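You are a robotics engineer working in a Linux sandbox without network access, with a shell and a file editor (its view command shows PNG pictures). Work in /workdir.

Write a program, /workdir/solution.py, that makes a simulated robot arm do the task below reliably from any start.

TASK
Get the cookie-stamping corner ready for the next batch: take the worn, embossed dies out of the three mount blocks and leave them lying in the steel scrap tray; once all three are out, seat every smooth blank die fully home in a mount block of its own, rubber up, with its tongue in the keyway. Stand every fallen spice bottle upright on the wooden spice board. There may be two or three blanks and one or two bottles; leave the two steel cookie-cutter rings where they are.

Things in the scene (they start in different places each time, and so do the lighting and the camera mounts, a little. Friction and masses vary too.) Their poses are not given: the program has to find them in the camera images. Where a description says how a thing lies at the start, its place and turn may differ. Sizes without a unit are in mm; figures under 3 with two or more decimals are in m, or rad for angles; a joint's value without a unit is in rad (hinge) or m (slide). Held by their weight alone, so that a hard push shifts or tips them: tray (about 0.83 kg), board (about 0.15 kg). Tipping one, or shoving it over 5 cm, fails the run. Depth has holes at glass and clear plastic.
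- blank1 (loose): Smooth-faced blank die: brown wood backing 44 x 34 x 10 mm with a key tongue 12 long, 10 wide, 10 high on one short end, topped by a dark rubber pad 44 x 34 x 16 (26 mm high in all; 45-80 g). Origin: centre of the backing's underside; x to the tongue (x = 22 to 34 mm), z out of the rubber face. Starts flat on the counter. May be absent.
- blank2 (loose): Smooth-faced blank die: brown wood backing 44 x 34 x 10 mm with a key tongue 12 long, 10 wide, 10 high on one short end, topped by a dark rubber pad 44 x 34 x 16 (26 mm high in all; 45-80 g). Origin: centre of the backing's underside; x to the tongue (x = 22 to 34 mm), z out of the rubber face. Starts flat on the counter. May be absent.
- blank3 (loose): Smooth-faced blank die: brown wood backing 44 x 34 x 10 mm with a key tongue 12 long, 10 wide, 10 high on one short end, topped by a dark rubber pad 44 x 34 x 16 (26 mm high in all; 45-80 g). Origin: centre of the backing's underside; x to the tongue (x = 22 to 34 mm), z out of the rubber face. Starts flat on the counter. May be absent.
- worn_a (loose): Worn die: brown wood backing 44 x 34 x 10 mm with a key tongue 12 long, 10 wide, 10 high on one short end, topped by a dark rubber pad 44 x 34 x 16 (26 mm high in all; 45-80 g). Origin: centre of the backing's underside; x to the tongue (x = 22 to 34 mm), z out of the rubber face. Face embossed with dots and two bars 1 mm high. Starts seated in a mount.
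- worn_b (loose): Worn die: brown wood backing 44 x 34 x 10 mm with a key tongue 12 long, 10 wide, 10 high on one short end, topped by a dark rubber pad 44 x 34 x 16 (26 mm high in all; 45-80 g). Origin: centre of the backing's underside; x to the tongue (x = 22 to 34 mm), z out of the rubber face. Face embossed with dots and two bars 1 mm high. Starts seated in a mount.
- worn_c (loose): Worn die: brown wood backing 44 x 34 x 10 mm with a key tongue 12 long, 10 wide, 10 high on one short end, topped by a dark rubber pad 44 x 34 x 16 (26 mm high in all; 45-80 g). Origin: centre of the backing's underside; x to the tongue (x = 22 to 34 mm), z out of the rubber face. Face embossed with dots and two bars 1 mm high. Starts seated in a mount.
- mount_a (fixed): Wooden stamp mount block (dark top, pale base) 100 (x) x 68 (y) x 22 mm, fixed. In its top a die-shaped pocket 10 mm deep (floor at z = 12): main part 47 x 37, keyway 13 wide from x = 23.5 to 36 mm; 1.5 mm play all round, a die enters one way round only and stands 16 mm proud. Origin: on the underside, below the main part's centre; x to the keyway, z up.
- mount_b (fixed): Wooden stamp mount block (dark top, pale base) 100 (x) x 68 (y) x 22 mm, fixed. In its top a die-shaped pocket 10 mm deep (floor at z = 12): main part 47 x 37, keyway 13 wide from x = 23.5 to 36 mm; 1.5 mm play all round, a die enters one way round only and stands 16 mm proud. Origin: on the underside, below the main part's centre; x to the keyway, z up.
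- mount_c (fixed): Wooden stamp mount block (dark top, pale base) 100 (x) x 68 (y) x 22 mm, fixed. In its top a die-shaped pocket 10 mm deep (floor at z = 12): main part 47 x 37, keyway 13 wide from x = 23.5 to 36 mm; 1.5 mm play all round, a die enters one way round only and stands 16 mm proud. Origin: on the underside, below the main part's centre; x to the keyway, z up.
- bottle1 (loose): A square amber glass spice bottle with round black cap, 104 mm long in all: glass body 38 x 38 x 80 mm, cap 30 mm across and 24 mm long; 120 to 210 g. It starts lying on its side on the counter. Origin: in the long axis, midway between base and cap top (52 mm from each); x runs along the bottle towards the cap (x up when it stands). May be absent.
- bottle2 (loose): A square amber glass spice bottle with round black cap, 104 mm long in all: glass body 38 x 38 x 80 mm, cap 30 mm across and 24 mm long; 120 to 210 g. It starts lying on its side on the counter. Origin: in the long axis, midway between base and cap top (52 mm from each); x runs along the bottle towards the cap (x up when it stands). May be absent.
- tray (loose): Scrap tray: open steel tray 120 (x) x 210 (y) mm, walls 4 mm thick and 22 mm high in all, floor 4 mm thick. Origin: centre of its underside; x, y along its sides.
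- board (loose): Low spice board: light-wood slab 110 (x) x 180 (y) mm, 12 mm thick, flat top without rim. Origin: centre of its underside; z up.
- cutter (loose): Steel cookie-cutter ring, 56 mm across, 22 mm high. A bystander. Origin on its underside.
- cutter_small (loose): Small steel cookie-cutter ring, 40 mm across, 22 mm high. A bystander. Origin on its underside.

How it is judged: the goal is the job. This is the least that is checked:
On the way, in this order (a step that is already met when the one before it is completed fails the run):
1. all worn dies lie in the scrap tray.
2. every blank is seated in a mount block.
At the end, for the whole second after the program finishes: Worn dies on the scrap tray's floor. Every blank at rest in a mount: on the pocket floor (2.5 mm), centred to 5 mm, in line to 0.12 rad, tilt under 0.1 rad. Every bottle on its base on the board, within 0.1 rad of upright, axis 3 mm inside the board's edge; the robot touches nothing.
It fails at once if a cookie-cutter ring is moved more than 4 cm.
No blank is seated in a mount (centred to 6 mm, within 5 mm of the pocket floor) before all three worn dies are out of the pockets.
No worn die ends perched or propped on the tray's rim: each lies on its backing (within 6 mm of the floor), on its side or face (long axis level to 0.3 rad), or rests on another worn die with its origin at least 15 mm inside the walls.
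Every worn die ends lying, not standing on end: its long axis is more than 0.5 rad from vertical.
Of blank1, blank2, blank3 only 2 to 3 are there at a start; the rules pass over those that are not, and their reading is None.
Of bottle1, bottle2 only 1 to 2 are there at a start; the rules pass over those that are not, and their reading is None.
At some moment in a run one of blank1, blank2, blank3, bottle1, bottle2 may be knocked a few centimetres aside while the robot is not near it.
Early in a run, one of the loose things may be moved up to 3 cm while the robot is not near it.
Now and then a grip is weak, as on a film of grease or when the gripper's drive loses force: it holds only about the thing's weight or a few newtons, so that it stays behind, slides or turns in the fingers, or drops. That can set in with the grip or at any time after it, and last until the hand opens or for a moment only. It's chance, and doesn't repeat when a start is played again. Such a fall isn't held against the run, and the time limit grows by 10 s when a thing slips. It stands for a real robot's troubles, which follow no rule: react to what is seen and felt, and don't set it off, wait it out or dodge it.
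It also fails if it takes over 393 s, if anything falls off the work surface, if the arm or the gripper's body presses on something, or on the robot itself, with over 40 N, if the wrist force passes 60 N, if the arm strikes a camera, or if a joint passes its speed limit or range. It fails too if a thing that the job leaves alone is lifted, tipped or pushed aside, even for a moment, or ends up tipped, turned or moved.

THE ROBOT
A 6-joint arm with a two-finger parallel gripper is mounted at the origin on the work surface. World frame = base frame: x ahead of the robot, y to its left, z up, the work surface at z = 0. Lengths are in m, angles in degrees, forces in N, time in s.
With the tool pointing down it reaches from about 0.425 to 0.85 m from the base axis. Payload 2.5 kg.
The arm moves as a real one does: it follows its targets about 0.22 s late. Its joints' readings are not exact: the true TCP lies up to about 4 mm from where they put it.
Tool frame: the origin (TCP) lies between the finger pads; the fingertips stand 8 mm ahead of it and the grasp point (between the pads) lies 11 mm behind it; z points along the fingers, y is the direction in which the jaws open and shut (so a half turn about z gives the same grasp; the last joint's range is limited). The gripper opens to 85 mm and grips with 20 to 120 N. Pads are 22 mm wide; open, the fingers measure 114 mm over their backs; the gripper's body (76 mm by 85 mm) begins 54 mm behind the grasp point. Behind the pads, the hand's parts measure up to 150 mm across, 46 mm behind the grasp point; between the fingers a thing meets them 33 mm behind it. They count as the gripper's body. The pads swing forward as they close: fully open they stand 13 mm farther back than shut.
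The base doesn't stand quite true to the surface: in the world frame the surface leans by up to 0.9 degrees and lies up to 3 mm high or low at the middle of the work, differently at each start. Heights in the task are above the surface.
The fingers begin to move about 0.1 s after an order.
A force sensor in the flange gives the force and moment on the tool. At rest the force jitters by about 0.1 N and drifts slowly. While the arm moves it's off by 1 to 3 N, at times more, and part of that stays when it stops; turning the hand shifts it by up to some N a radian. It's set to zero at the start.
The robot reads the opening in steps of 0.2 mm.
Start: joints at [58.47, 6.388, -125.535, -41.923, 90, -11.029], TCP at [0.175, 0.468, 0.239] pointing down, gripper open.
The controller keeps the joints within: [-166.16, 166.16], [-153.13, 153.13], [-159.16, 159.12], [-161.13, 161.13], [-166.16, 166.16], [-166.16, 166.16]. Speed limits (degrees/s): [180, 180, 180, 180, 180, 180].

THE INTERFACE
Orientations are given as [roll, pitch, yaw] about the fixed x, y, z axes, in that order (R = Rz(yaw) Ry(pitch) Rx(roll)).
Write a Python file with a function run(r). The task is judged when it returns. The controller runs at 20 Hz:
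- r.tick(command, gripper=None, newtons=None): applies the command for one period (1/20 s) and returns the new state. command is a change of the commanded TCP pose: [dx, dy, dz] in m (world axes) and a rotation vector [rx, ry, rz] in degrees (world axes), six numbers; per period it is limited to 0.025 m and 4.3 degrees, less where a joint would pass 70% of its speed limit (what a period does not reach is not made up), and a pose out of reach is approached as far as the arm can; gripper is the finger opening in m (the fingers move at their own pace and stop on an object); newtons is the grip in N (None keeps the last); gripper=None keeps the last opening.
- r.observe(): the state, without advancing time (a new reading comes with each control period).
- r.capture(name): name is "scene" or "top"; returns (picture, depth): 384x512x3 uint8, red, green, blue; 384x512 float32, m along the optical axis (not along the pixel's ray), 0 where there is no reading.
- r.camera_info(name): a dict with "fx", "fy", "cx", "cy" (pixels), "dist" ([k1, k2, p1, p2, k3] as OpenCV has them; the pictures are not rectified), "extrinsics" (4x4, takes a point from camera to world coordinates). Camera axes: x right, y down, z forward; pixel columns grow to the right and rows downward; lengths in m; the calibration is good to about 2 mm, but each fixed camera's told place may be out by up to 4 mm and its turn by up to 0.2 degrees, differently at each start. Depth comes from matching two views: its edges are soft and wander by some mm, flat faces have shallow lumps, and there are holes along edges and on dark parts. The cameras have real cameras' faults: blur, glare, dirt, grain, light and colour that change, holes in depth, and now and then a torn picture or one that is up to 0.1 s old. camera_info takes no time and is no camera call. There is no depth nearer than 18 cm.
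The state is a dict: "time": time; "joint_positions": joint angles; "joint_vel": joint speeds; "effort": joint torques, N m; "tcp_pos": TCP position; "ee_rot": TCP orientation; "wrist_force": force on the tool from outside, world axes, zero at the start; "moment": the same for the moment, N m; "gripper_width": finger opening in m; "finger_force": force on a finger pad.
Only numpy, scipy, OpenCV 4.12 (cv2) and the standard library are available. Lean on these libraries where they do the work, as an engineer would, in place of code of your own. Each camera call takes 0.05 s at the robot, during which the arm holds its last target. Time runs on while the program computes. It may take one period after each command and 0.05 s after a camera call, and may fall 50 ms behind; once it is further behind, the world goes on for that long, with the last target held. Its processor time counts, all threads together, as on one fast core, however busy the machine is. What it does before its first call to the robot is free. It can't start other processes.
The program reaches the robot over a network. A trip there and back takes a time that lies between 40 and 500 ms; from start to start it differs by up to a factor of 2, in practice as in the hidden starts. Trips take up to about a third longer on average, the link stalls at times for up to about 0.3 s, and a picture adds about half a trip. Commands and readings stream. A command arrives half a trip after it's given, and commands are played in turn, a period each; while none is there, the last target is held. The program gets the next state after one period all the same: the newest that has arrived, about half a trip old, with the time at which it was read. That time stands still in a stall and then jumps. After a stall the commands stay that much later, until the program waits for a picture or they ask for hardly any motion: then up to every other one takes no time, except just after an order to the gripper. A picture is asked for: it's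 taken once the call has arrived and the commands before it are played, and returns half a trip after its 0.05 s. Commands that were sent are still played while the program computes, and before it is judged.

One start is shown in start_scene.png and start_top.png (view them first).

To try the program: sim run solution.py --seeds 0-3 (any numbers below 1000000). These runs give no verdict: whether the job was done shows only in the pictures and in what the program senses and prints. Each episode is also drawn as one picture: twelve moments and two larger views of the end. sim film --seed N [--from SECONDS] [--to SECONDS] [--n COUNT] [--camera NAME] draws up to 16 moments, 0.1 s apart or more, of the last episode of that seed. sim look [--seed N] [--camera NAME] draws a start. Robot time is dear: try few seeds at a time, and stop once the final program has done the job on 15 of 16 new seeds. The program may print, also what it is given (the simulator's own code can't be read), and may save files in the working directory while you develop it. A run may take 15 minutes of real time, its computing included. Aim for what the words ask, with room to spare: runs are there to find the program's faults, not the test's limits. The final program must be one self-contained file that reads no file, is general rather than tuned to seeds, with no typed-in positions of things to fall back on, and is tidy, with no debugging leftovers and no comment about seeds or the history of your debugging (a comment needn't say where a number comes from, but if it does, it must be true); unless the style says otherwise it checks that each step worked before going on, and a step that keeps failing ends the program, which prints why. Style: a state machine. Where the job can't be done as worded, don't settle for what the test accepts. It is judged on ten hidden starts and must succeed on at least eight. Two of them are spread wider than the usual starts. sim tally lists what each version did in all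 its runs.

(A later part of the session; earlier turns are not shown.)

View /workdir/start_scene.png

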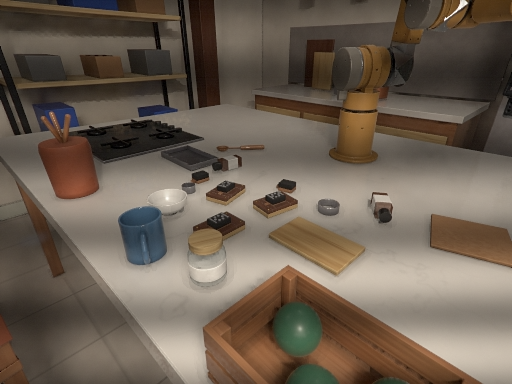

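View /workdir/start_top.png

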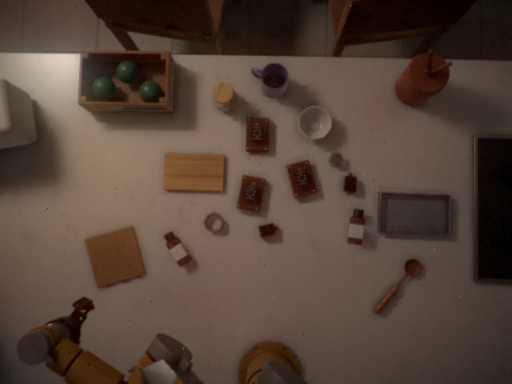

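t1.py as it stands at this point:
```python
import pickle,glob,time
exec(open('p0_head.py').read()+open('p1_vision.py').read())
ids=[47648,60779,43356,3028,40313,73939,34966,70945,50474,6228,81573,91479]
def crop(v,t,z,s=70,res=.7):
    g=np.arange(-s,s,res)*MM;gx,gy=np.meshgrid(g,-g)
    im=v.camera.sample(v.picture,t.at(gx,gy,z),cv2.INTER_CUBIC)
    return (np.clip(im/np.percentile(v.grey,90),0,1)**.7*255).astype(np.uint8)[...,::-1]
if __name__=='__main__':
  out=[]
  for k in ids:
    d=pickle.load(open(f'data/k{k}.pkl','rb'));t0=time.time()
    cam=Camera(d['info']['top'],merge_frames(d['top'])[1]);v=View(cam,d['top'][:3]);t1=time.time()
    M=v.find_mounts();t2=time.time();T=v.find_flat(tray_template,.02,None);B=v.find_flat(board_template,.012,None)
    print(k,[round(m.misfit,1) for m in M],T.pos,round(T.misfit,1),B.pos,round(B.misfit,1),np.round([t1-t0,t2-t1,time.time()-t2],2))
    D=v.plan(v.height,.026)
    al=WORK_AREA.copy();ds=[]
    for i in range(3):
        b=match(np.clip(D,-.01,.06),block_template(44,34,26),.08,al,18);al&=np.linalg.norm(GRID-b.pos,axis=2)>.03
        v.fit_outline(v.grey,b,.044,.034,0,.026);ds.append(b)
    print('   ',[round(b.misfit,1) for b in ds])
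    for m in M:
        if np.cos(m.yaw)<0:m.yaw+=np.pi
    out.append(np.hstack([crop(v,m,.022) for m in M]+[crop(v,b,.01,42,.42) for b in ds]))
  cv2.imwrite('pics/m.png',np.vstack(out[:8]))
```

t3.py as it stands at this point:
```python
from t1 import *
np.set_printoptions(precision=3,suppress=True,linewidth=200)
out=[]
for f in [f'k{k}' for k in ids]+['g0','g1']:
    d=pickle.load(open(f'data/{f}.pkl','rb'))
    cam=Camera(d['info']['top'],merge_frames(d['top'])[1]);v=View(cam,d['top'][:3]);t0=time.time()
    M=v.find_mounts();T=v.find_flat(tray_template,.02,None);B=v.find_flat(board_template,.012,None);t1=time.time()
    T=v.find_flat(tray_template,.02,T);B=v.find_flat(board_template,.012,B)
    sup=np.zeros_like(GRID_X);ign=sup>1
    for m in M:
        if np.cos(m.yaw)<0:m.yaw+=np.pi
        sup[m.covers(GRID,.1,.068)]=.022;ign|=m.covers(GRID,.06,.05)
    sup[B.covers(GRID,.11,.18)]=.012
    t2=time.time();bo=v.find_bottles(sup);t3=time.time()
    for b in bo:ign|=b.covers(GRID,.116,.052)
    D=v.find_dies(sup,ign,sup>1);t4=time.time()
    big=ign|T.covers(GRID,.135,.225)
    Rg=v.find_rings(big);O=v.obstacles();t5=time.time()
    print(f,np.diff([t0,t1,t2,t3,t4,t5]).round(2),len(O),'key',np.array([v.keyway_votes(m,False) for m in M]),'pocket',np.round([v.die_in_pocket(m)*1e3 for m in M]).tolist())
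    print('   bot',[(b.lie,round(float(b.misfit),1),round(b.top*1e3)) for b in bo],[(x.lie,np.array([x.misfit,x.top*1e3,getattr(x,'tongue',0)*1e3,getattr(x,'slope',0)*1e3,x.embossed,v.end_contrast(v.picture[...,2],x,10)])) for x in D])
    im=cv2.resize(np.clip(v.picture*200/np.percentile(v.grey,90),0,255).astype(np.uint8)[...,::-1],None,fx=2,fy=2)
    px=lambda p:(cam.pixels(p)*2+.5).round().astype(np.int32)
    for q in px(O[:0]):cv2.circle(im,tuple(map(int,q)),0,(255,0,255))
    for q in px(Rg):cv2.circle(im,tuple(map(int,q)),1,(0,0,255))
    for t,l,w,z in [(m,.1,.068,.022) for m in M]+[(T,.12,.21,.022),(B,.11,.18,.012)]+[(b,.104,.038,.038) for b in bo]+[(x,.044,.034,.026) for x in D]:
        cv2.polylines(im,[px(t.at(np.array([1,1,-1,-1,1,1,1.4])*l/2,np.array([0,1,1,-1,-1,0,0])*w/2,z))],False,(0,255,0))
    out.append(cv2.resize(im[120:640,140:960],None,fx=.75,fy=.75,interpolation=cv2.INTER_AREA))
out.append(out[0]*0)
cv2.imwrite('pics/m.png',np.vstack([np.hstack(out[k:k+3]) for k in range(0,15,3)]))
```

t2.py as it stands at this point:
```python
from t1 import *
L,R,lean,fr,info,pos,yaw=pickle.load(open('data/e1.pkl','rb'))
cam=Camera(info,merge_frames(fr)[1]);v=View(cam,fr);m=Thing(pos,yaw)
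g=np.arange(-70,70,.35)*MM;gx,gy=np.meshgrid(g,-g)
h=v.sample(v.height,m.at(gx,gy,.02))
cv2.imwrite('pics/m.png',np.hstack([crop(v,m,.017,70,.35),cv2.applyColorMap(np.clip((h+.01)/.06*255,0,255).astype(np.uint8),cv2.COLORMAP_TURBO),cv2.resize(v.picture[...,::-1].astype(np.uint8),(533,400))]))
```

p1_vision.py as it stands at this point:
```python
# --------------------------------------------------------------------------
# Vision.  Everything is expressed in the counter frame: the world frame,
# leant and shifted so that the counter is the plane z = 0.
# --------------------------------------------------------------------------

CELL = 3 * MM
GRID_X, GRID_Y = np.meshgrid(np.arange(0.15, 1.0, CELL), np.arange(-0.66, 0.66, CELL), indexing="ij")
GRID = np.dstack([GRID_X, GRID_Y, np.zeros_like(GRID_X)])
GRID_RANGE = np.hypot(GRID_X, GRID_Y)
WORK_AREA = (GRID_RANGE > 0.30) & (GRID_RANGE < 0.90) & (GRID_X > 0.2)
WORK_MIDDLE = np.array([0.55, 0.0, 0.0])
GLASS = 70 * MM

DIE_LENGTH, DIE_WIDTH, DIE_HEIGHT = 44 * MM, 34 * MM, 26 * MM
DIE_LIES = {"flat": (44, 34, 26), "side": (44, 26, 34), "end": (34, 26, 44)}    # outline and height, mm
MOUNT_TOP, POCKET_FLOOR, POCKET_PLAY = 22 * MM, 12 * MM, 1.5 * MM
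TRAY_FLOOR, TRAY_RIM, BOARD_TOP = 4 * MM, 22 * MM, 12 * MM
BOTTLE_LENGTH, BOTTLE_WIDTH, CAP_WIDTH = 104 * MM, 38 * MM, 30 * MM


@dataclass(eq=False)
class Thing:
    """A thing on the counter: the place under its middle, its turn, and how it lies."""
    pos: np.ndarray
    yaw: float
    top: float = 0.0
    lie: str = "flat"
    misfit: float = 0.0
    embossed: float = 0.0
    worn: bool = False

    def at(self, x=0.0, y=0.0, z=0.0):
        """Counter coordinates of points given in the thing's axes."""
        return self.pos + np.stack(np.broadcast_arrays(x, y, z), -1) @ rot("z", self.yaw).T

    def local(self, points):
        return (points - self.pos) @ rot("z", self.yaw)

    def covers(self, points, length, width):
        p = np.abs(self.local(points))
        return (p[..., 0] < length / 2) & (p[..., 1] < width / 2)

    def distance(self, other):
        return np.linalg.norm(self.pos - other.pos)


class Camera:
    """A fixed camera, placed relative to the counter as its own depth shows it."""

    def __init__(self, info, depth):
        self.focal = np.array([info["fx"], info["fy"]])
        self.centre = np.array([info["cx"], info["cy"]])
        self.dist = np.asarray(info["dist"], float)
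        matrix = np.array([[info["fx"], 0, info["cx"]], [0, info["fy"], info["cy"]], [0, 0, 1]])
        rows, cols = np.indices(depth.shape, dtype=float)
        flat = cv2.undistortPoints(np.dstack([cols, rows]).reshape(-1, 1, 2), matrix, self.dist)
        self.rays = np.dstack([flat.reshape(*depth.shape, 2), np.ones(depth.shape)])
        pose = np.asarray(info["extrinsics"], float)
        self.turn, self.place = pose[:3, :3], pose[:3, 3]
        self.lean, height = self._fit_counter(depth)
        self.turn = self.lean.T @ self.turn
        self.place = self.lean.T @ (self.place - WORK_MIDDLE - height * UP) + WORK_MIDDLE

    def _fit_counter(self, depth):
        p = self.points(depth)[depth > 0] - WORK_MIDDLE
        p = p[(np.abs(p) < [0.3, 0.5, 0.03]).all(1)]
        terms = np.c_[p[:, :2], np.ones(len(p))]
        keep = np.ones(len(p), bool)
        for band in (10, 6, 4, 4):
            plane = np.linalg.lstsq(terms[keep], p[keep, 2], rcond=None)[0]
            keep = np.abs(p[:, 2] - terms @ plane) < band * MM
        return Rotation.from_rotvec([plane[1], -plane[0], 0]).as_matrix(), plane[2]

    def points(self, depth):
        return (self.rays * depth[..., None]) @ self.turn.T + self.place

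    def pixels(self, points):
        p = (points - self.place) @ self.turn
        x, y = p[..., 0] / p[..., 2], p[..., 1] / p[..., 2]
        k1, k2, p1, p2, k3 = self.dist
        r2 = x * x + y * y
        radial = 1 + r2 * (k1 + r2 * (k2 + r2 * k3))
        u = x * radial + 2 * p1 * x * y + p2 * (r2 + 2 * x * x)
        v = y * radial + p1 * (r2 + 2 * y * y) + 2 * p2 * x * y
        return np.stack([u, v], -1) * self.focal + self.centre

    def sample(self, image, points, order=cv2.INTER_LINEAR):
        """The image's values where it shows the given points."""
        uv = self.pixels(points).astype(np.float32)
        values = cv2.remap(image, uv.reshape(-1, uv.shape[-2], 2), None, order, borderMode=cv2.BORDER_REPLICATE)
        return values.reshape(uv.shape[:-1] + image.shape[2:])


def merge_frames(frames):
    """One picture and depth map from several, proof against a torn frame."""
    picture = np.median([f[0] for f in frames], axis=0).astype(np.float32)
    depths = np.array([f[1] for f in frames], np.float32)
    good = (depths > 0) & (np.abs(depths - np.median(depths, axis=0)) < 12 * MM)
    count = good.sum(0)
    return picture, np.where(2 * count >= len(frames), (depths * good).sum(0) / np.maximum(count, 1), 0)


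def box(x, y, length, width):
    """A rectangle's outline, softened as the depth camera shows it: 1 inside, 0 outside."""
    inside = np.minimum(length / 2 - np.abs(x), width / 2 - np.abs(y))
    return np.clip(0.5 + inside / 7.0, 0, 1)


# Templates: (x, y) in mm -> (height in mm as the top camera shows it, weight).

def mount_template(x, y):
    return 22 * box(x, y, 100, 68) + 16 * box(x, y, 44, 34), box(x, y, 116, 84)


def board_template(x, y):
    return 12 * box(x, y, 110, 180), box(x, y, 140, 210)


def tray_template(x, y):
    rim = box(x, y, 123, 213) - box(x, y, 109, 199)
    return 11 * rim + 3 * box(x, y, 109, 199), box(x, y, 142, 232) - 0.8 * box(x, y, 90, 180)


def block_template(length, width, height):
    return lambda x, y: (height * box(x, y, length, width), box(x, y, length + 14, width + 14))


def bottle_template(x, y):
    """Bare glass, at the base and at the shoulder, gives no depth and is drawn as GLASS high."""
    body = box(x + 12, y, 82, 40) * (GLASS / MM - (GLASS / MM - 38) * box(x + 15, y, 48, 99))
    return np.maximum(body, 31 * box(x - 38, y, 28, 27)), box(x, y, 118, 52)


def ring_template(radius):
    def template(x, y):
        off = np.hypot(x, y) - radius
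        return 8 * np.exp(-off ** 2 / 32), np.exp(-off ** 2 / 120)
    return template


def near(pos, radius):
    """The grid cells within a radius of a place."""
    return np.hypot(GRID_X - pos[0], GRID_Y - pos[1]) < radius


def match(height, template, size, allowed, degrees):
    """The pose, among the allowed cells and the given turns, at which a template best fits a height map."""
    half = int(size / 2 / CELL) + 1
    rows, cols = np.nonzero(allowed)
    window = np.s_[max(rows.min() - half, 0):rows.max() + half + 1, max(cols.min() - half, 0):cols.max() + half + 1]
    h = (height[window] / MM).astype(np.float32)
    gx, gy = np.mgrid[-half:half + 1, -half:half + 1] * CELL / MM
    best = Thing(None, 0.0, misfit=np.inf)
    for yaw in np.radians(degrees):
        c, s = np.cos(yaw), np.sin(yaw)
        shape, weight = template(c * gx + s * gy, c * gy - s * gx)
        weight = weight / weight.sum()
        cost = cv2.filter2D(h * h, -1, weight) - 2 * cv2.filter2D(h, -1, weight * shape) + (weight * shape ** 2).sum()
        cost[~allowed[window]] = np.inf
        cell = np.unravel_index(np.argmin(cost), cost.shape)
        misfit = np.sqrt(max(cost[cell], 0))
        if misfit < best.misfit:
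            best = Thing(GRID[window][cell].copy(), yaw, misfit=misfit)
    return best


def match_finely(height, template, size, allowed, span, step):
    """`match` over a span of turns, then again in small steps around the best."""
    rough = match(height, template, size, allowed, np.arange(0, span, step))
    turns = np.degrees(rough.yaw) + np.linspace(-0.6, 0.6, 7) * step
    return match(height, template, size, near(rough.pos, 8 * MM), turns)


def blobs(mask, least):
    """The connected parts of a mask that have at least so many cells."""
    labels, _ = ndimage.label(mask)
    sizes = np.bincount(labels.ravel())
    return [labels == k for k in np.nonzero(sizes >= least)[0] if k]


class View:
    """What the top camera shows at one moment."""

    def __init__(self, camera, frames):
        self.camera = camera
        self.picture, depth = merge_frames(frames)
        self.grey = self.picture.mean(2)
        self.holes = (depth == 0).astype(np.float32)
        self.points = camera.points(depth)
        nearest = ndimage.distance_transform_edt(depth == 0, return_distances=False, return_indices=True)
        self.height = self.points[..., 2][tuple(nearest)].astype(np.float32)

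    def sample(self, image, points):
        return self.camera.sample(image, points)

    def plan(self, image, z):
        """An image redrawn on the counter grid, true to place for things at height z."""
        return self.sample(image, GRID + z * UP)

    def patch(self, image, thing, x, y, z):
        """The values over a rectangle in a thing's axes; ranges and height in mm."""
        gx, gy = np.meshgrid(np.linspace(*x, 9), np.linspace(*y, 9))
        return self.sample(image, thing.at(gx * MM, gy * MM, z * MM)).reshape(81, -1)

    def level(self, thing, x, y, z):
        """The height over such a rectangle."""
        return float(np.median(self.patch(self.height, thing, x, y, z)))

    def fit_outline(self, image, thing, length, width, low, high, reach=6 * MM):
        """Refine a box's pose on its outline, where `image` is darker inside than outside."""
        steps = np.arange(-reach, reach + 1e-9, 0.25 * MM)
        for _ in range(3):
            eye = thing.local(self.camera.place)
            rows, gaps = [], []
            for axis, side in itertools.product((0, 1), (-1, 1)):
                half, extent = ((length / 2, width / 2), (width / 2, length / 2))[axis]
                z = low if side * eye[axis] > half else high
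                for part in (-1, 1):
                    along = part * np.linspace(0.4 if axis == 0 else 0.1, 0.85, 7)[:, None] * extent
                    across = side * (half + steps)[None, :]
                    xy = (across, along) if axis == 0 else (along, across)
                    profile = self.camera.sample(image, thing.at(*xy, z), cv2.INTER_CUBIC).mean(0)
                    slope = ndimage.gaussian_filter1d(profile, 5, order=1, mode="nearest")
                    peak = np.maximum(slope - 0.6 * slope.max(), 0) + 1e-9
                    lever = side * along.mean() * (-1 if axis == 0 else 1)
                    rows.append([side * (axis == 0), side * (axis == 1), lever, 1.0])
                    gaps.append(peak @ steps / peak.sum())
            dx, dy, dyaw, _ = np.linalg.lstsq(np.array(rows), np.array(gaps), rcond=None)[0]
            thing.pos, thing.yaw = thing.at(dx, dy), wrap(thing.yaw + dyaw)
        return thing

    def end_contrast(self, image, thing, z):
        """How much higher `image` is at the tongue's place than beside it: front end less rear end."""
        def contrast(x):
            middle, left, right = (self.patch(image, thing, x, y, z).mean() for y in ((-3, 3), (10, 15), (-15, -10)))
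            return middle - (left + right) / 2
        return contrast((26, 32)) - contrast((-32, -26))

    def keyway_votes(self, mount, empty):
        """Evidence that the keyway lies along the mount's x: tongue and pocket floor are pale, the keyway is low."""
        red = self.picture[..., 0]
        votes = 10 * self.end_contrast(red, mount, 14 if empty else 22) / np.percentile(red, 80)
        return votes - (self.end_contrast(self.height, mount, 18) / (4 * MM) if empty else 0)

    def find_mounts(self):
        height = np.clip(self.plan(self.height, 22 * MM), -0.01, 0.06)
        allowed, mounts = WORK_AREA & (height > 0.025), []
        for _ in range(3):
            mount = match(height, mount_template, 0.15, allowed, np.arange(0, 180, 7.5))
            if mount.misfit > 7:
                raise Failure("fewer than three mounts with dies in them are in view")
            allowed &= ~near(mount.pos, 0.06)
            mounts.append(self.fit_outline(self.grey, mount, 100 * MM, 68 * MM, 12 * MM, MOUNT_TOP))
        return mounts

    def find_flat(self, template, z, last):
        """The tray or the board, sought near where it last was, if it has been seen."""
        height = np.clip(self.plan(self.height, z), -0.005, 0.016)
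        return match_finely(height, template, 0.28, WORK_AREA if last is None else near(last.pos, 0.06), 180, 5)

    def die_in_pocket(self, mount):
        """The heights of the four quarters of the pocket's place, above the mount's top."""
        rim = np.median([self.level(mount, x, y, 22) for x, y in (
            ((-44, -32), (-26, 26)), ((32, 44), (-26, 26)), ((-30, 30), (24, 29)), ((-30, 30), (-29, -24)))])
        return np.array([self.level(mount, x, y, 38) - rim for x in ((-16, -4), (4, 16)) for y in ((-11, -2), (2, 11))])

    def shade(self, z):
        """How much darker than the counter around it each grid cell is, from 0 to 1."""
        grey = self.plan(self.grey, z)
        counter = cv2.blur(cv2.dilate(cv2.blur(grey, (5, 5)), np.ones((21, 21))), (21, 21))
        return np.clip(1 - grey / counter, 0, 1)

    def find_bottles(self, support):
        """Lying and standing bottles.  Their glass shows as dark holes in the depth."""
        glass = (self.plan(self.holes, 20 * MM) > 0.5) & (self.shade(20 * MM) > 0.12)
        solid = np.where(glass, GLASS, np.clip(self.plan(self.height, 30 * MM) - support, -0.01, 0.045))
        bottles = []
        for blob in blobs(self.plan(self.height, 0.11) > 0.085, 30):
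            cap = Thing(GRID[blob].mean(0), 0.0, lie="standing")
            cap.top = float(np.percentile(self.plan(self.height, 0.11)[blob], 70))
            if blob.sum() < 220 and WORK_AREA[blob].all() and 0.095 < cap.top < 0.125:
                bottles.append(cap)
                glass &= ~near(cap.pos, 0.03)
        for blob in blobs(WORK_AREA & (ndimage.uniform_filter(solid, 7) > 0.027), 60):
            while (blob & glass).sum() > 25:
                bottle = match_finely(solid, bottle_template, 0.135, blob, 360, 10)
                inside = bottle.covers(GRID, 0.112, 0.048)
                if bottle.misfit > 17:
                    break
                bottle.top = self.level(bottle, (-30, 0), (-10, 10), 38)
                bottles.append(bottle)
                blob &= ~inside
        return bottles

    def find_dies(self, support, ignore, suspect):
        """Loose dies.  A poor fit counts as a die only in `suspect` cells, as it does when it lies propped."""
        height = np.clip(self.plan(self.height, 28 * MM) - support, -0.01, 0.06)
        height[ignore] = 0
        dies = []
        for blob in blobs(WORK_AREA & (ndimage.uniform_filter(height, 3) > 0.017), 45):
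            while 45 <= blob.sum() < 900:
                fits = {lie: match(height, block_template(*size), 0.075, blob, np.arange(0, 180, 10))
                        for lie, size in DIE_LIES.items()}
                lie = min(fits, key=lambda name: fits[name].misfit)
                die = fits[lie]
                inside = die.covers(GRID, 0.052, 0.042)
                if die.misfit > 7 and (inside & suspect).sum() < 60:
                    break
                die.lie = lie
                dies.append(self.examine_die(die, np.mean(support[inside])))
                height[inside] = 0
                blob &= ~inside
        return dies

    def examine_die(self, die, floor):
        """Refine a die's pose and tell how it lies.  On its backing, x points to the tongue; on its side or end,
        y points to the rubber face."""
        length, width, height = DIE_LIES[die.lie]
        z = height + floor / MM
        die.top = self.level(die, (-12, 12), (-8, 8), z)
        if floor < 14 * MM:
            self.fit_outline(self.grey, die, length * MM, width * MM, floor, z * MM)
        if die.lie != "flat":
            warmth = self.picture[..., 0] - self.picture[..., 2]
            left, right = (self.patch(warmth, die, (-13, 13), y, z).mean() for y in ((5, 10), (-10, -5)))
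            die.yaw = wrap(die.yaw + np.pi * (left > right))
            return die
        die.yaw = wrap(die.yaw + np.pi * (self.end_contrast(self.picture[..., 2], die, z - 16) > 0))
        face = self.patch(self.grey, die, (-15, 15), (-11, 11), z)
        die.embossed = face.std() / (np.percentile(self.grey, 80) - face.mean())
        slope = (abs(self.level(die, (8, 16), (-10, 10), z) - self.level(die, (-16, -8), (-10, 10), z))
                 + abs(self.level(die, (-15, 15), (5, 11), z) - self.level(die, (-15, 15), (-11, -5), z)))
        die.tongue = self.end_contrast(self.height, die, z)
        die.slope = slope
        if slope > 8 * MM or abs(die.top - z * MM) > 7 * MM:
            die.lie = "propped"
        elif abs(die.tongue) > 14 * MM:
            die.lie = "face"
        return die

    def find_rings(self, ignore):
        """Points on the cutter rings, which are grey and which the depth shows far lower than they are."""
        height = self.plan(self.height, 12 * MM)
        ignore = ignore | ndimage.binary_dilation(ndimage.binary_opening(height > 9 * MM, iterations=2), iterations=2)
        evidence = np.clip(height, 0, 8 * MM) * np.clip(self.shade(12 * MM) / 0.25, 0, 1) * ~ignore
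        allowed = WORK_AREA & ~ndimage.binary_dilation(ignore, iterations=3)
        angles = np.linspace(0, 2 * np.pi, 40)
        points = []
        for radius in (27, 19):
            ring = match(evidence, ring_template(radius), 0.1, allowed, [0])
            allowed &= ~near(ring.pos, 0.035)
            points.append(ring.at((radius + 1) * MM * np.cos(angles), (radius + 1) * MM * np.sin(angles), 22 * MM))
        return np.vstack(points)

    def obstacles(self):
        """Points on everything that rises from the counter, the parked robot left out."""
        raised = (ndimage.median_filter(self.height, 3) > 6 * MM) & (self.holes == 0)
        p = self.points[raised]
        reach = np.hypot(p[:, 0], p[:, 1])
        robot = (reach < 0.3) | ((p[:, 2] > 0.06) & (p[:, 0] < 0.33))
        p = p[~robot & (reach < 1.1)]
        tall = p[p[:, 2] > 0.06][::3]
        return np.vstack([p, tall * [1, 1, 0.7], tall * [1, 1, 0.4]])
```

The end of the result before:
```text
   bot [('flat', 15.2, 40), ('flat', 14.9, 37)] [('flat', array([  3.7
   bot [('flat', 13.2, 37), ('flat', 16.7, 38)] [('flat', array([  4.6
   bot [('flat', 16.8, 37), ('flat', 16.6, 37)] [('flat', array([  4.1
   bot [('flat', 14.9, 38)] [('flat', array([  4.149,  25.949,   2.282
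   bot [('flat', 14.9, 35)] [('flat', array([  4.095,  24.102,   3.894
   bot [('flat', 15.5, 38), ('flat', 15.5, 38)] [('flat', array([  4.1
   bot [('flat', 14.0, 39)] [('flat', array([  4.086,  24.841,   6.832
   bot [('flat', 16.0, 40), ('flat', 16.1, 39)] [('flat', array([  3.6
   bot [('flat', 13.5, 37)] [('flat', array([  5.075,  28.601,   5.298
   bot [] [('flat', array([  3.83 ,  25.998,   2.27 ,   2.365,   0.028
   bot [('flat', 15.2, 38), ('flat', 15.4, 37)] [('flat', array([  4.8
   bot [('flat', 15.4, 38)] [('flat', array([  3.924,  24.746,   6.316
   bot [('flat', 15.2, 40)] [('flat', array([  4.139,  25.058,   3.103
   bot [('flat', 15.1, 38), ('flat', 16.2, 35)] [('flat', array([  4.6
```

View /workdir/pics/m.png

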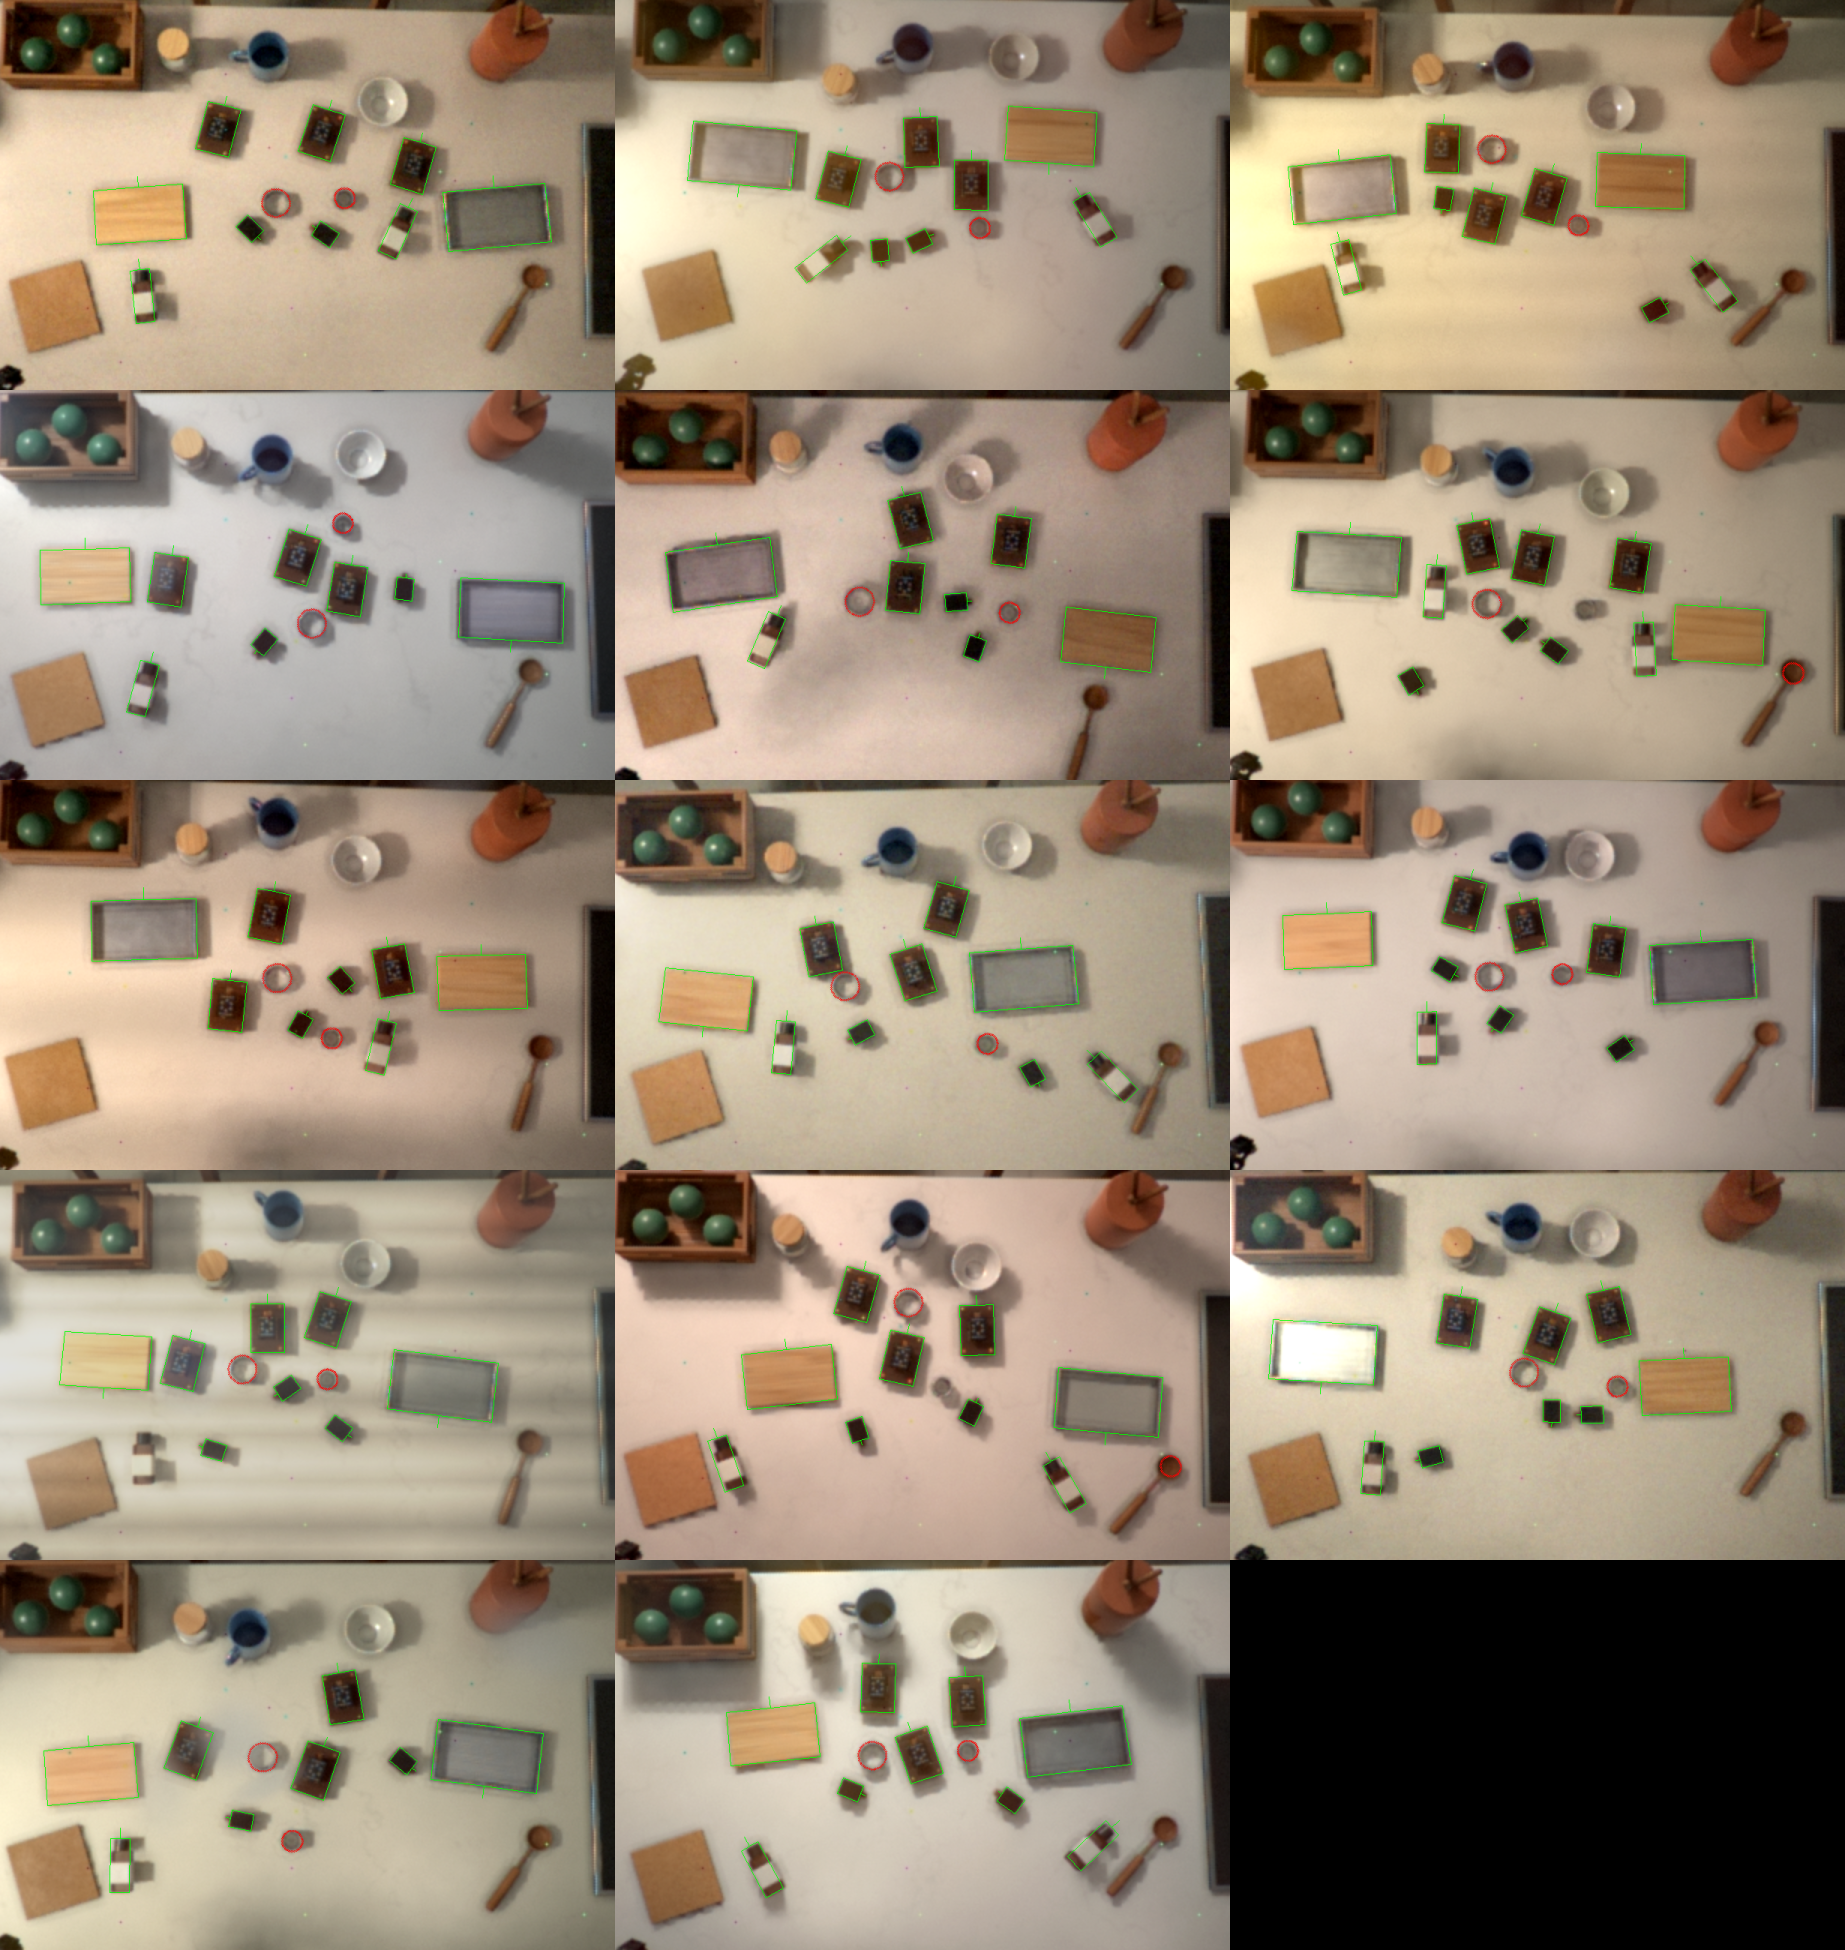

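```bash
cd /workdir; sed -i 's/if bottle.misfit > 17/if bottle.misfit > 27/; s/for radius in (27, 19):/for radius in (27, 19, 19):    # a spare one, since a spoon'"'"'s bowl looks the same/' p1_vision.py; cat > t4.py <<'E'
from t1 import *
np.set_printoptions(precision=2,suppress=True,linewidth=250)
out=[];G=[];Hh=[]
for f in [f'k{k}' for k in ids]+['g0','g1']:
    d=pickle.load(open(f'data/{f}.pkl','rb'))
    cam=Camera(d['info']['top'],merge_frames(d['top'])[1]);v=View(cam,d['top'][:3])
    for b in v.find_bottles(0*GRID_X):
        gx,gy=np.meshgrid(np.arange(-70,70,.7)*MM,-np.arange(-35,35,.7)*MM)
        ho=v.sample(v.holes,b.at(gx,gy,.02));h=v.sample(v.height,b.at(gx,gy,.03));G.append(ho);Hh.append(h)
        c=cv2.applyColorMap(np.clip((h+.01)/.06*255,0,255).astype(np.uint8),cv2.COLORMAP_TURBO)*(1-ho[...,None])
        o=np.vstack([crop(v,b,.02,70,.7)[50:150],c.astype(np.uint8)]);cv2.putText(o,'%.1f'%b.misfit,(0,15),0,.5,(0,0,255))
        for y in(0,100):cv2.rectangle(o,(26,23+y),(174,77+y),(0,255,0))
        out.append(o)
print(np.arange(-70,70,.7)[::5]);print(np.mean(G,0)[40:60,::5].mean(0));print(np.mean(Hh,0)[45:55,::5].mean(0)*1e3);print(np.mean(G,0)[::4,125:135].mean(1))
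while len(out)%8:out.append(out[0]*0)
cv2.imwrite('pics/m.png',np.vstack([np.hstack(out[k:k+8]) for k in range(0,len(out),8)]))
E
python3 t4.py
```

View /workdir/pics/m.png

```text
[-70.  -66.5 -63.  -59.5 -56.  -52.5 -49.  -45.5 -42.  -38.5 -35.  -31.5 -28.  -24.5 -21.  -17.5 -14.  -10.5  -7.   -3.5   0.    3.5   7.   10.5  14.   17.5  21.   24.5  28.   31.5  35.   38.5  42.   45.5  49.   52.5  56.   59.5  63.   66.5]
[0.03 0.04 0.06 0.08 0.16 0.35 0.36 0.31 0.29 0.28 0.22 0.1  0.06 0.06 0.05 0.04 0.05 0.05 0.05 0.07 0.06 0.13 0.26 0.36 0.5  0.56 0.55 0.48 0.26 0.11 0.1  0.06 0.01 0.01 0.01 0.02 0.02 0.02 0.02 0.03]
[27.96 27.49 28.77 28.83 32.73 40.68 50.43 63.38 75.65 78.64 78.29 76.64 74.34 72.42 70.42 69.41 69.09 68.94 69.33 70.44 71.99 74.04 75.95 77.33 77.82 73.61 63.01 46.81 32.14 25.76 20.19 16.05 12.79 10.12  7.7   5.17  3.16  2.31  1.94  1.96]
[0.07 0.08 0.09 0.09 0.15 0.29 0.41 0.45 0.48 0.5  0.5  0.53 0.57 0.56 0.55 0.53 0.52 0.53 0.51 0.47 0.4  0.25 0.15 0.14 0.11]
```

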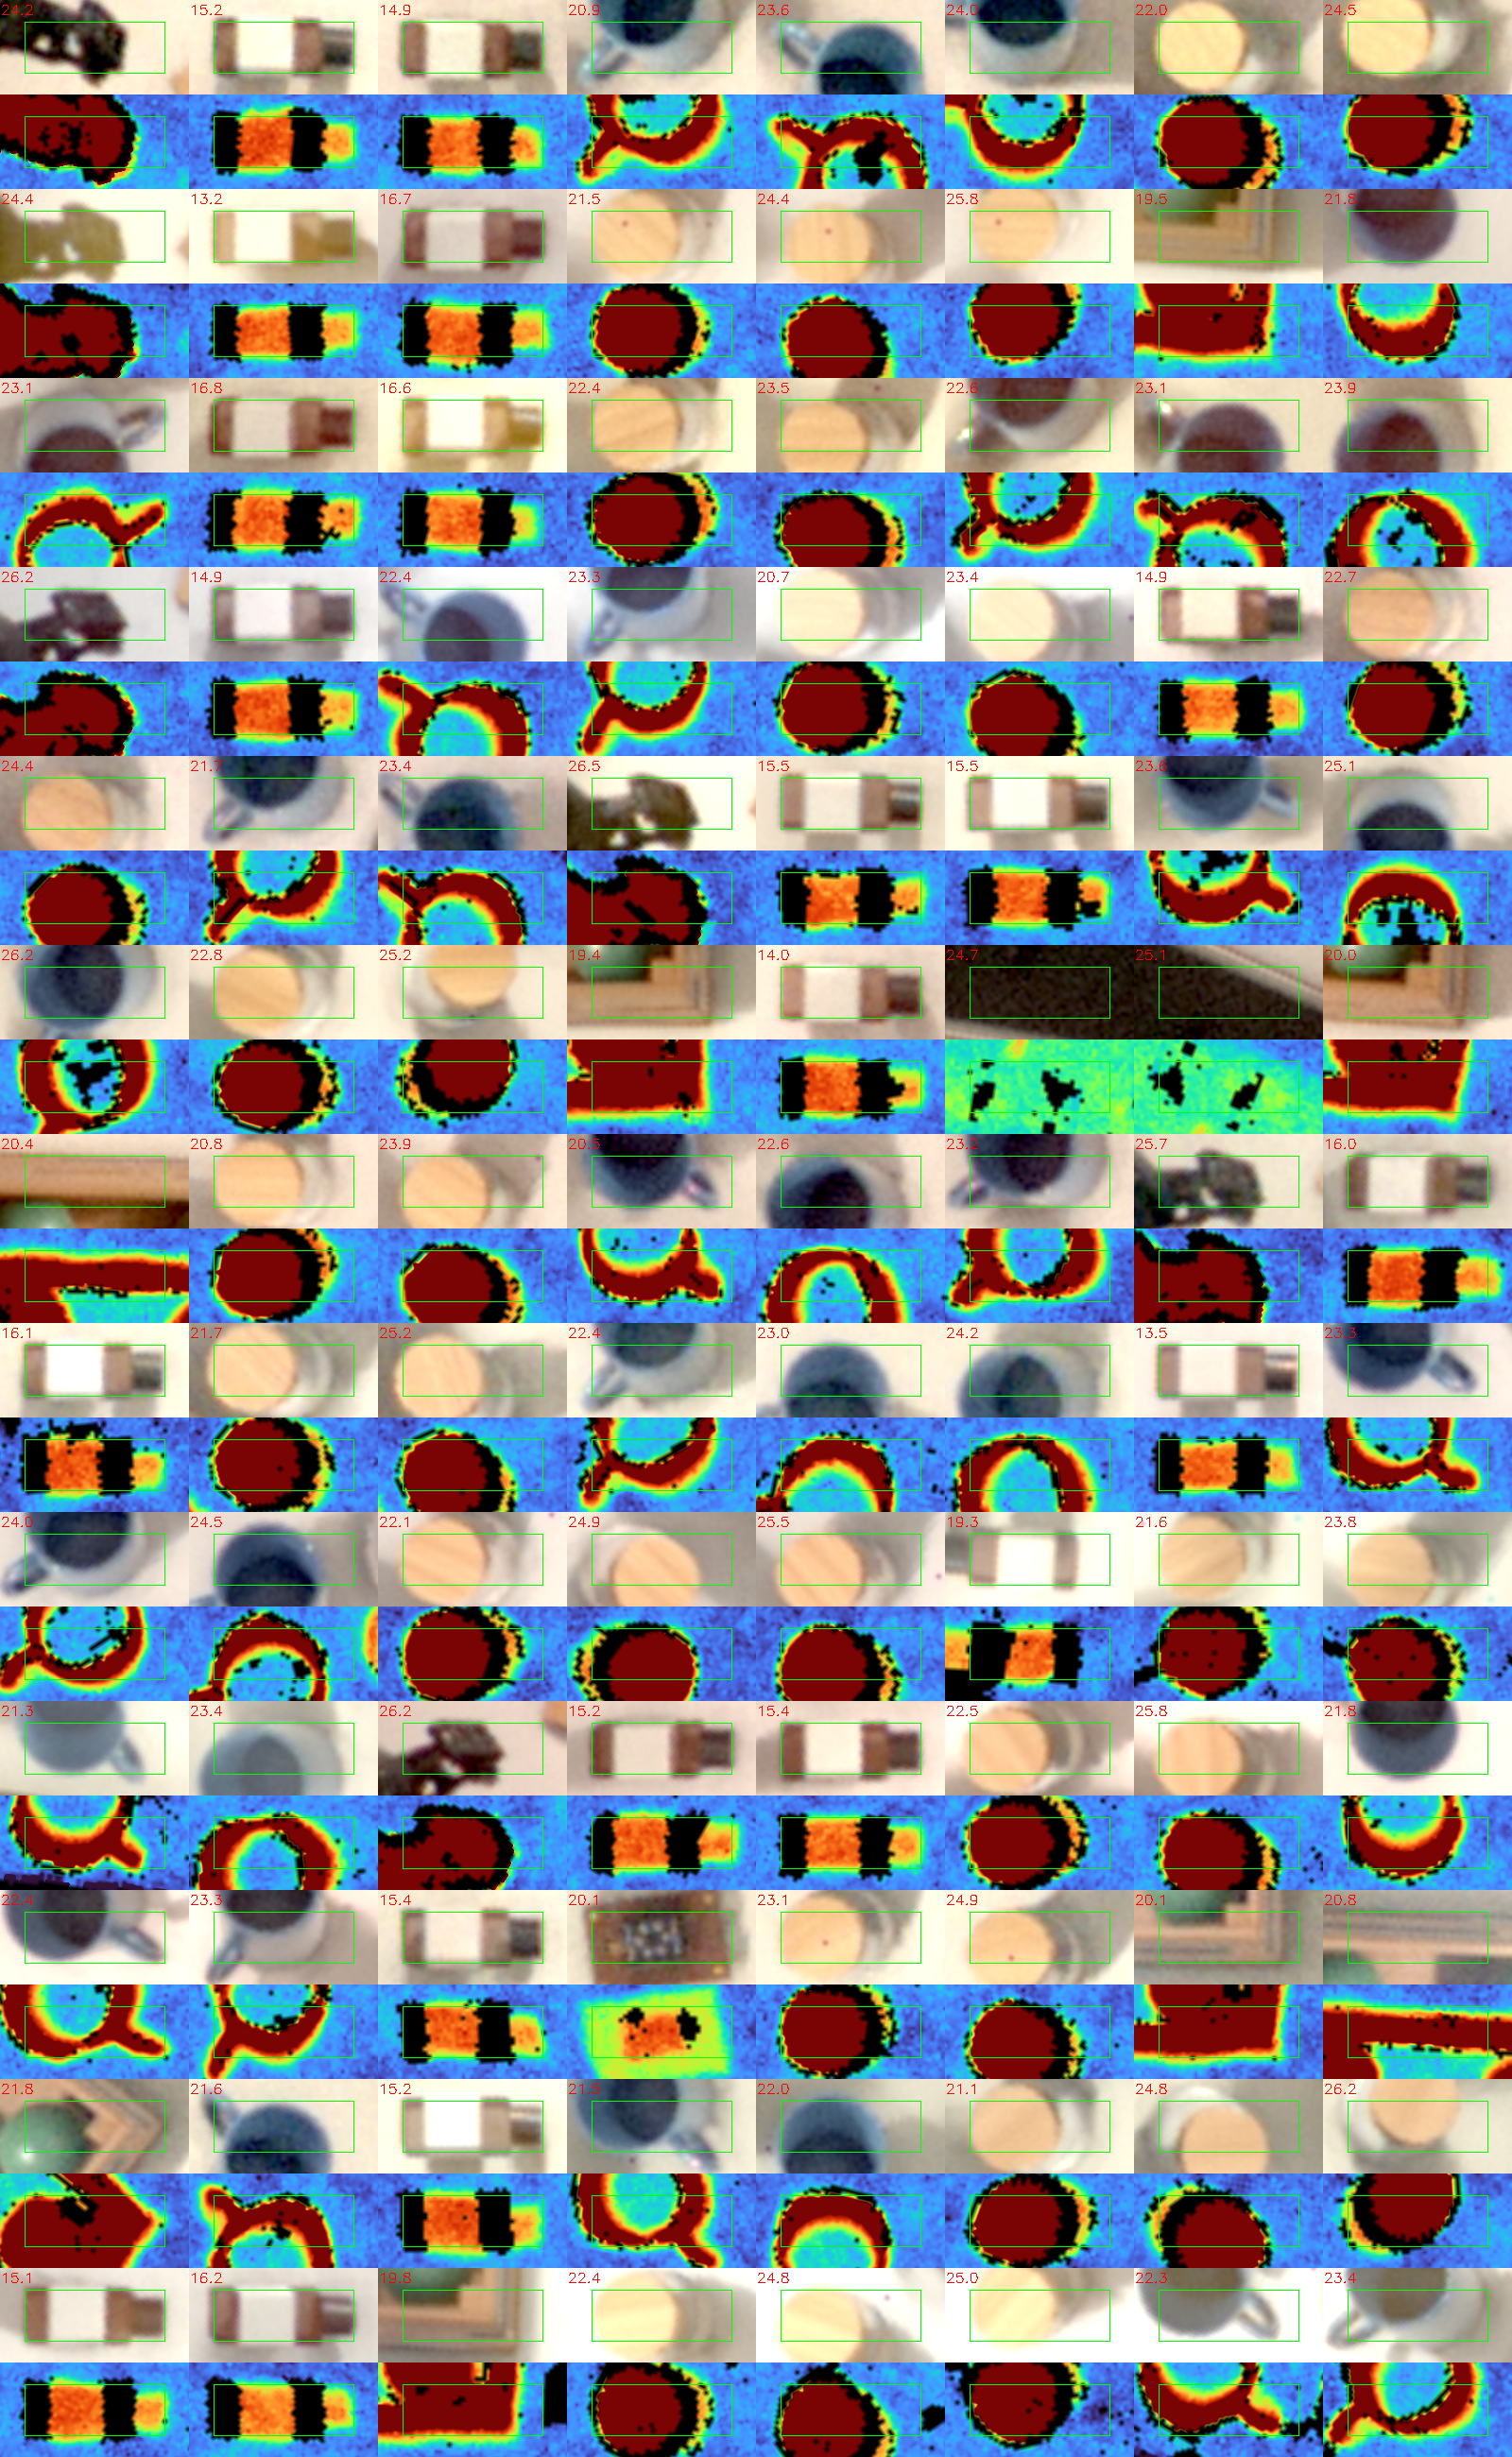

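```bash
cd /workdir; python3 - <<'E'
s=open('p1_vision.py').read()
s=s.replace("body = box(x + 12, y, 82, 40) * (GLASS / MM - (GLASS / MM - 38) * box(x + 15, y, 48, 99))","body = box(x + 12, y, 86, 44) * (GLASS / MM - (GLASS / MM - 35) * box(x + 16, y, 40, 99))").replace("31 * box(x - 38, y, 28, 27)), box(x, y, 118, 52)","30 * box(x - 38, y, 30, 29)), box(x, y, 124, 56)").replace("GLASS = 70","GLASS = 55")
a=s.index('    def find_bottles');b=s.index('    def find_dies')
s=s[:a]+'''    def find_bottles(self, support):
        """Lying and standing bottles.  Their glass shows as dark holes in the depth."""
        bottles = []
        high = self.plan(self.height, 0.11)
        for blob in blobs(high > 0.085, 30):
            cap = Thing(GRID[blob].mean(0), 0.0, float(np.percentile(high[blob], 70)), "standing")
            if blob.sum() < 220 and WORK_AREA[blob].all() and 0.095 < cap.top < 0.125:
                bottles.append(cap)
        height = self.plan(self.height, 30 * MM)
        glass = (self.plan(self.holes, 20 * MM) > 0.5) & (self.shade(20 * MM) > 0.1)
        solid = cv2.GaussianBlur(np.where(glass, GLASS, np.clip(height - support, -0.01, 0.045)), (0, 0), 0.7)
        low = ndimage.maximum_filter(height, 9) < 0.08
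        for blob in blobs(WORK_AREA & low & (ndimage.uniform_filter(solid, 7) > 0.025), 60):
            while (blob & glass).sum() > 25:
                bottle = match_finely(solid, bottle_template, 0.14, blob, 360, 10)
                bottle.top = self.level(bottle, (-30, -2), (-10, 10), 38)
                bands = min(self.patch(self.holes, bottle, x, (-14, 14), 30).mean() for x in ((-50, -41), (10, 24)))
                if bottle.misfit < 16 and bands > 0.6 and 0.028 < bottle.top < 0.07:
                    bottles.append(bottle)
                blob &= ~bottle.covers(GRID, 0.12, 0.056)
        return bottles

'''+s[b:]
open('p1_vision.py','w').write(s)
E
python3 t4.py >/dev/null
```

View /workdir/pics/m.png

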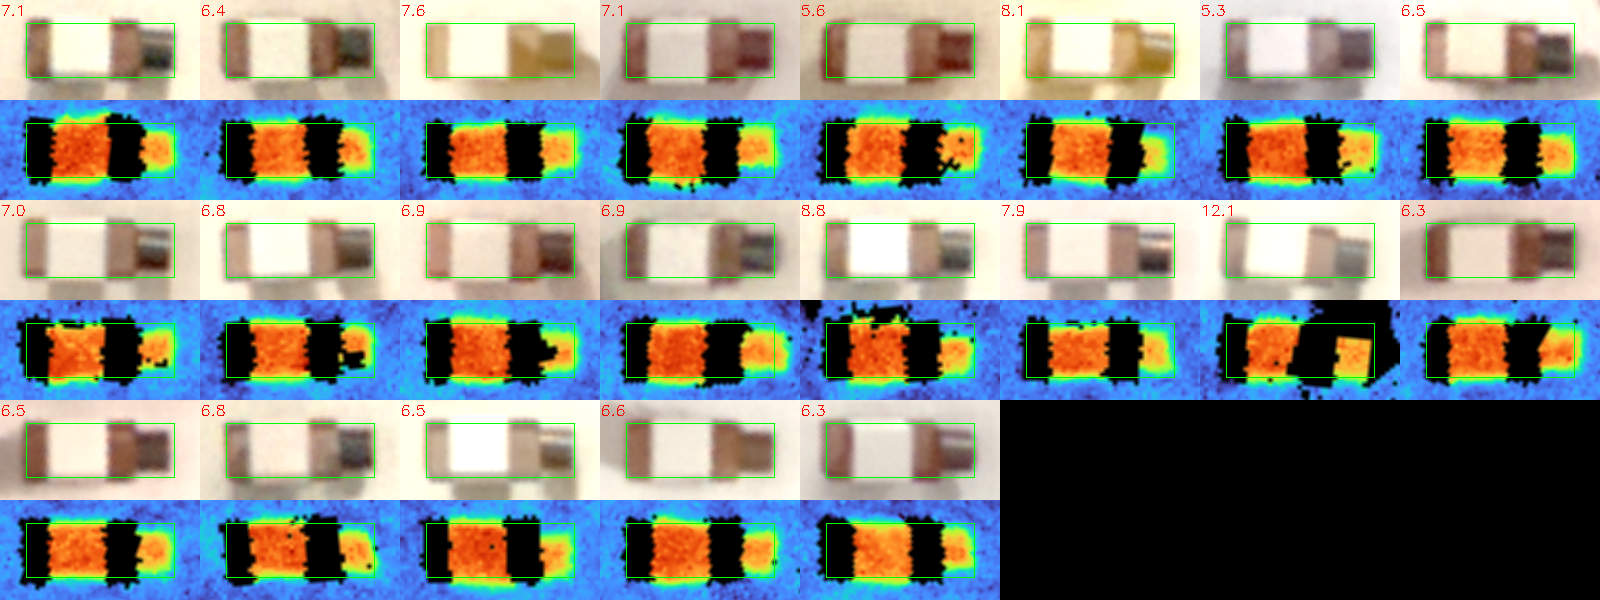

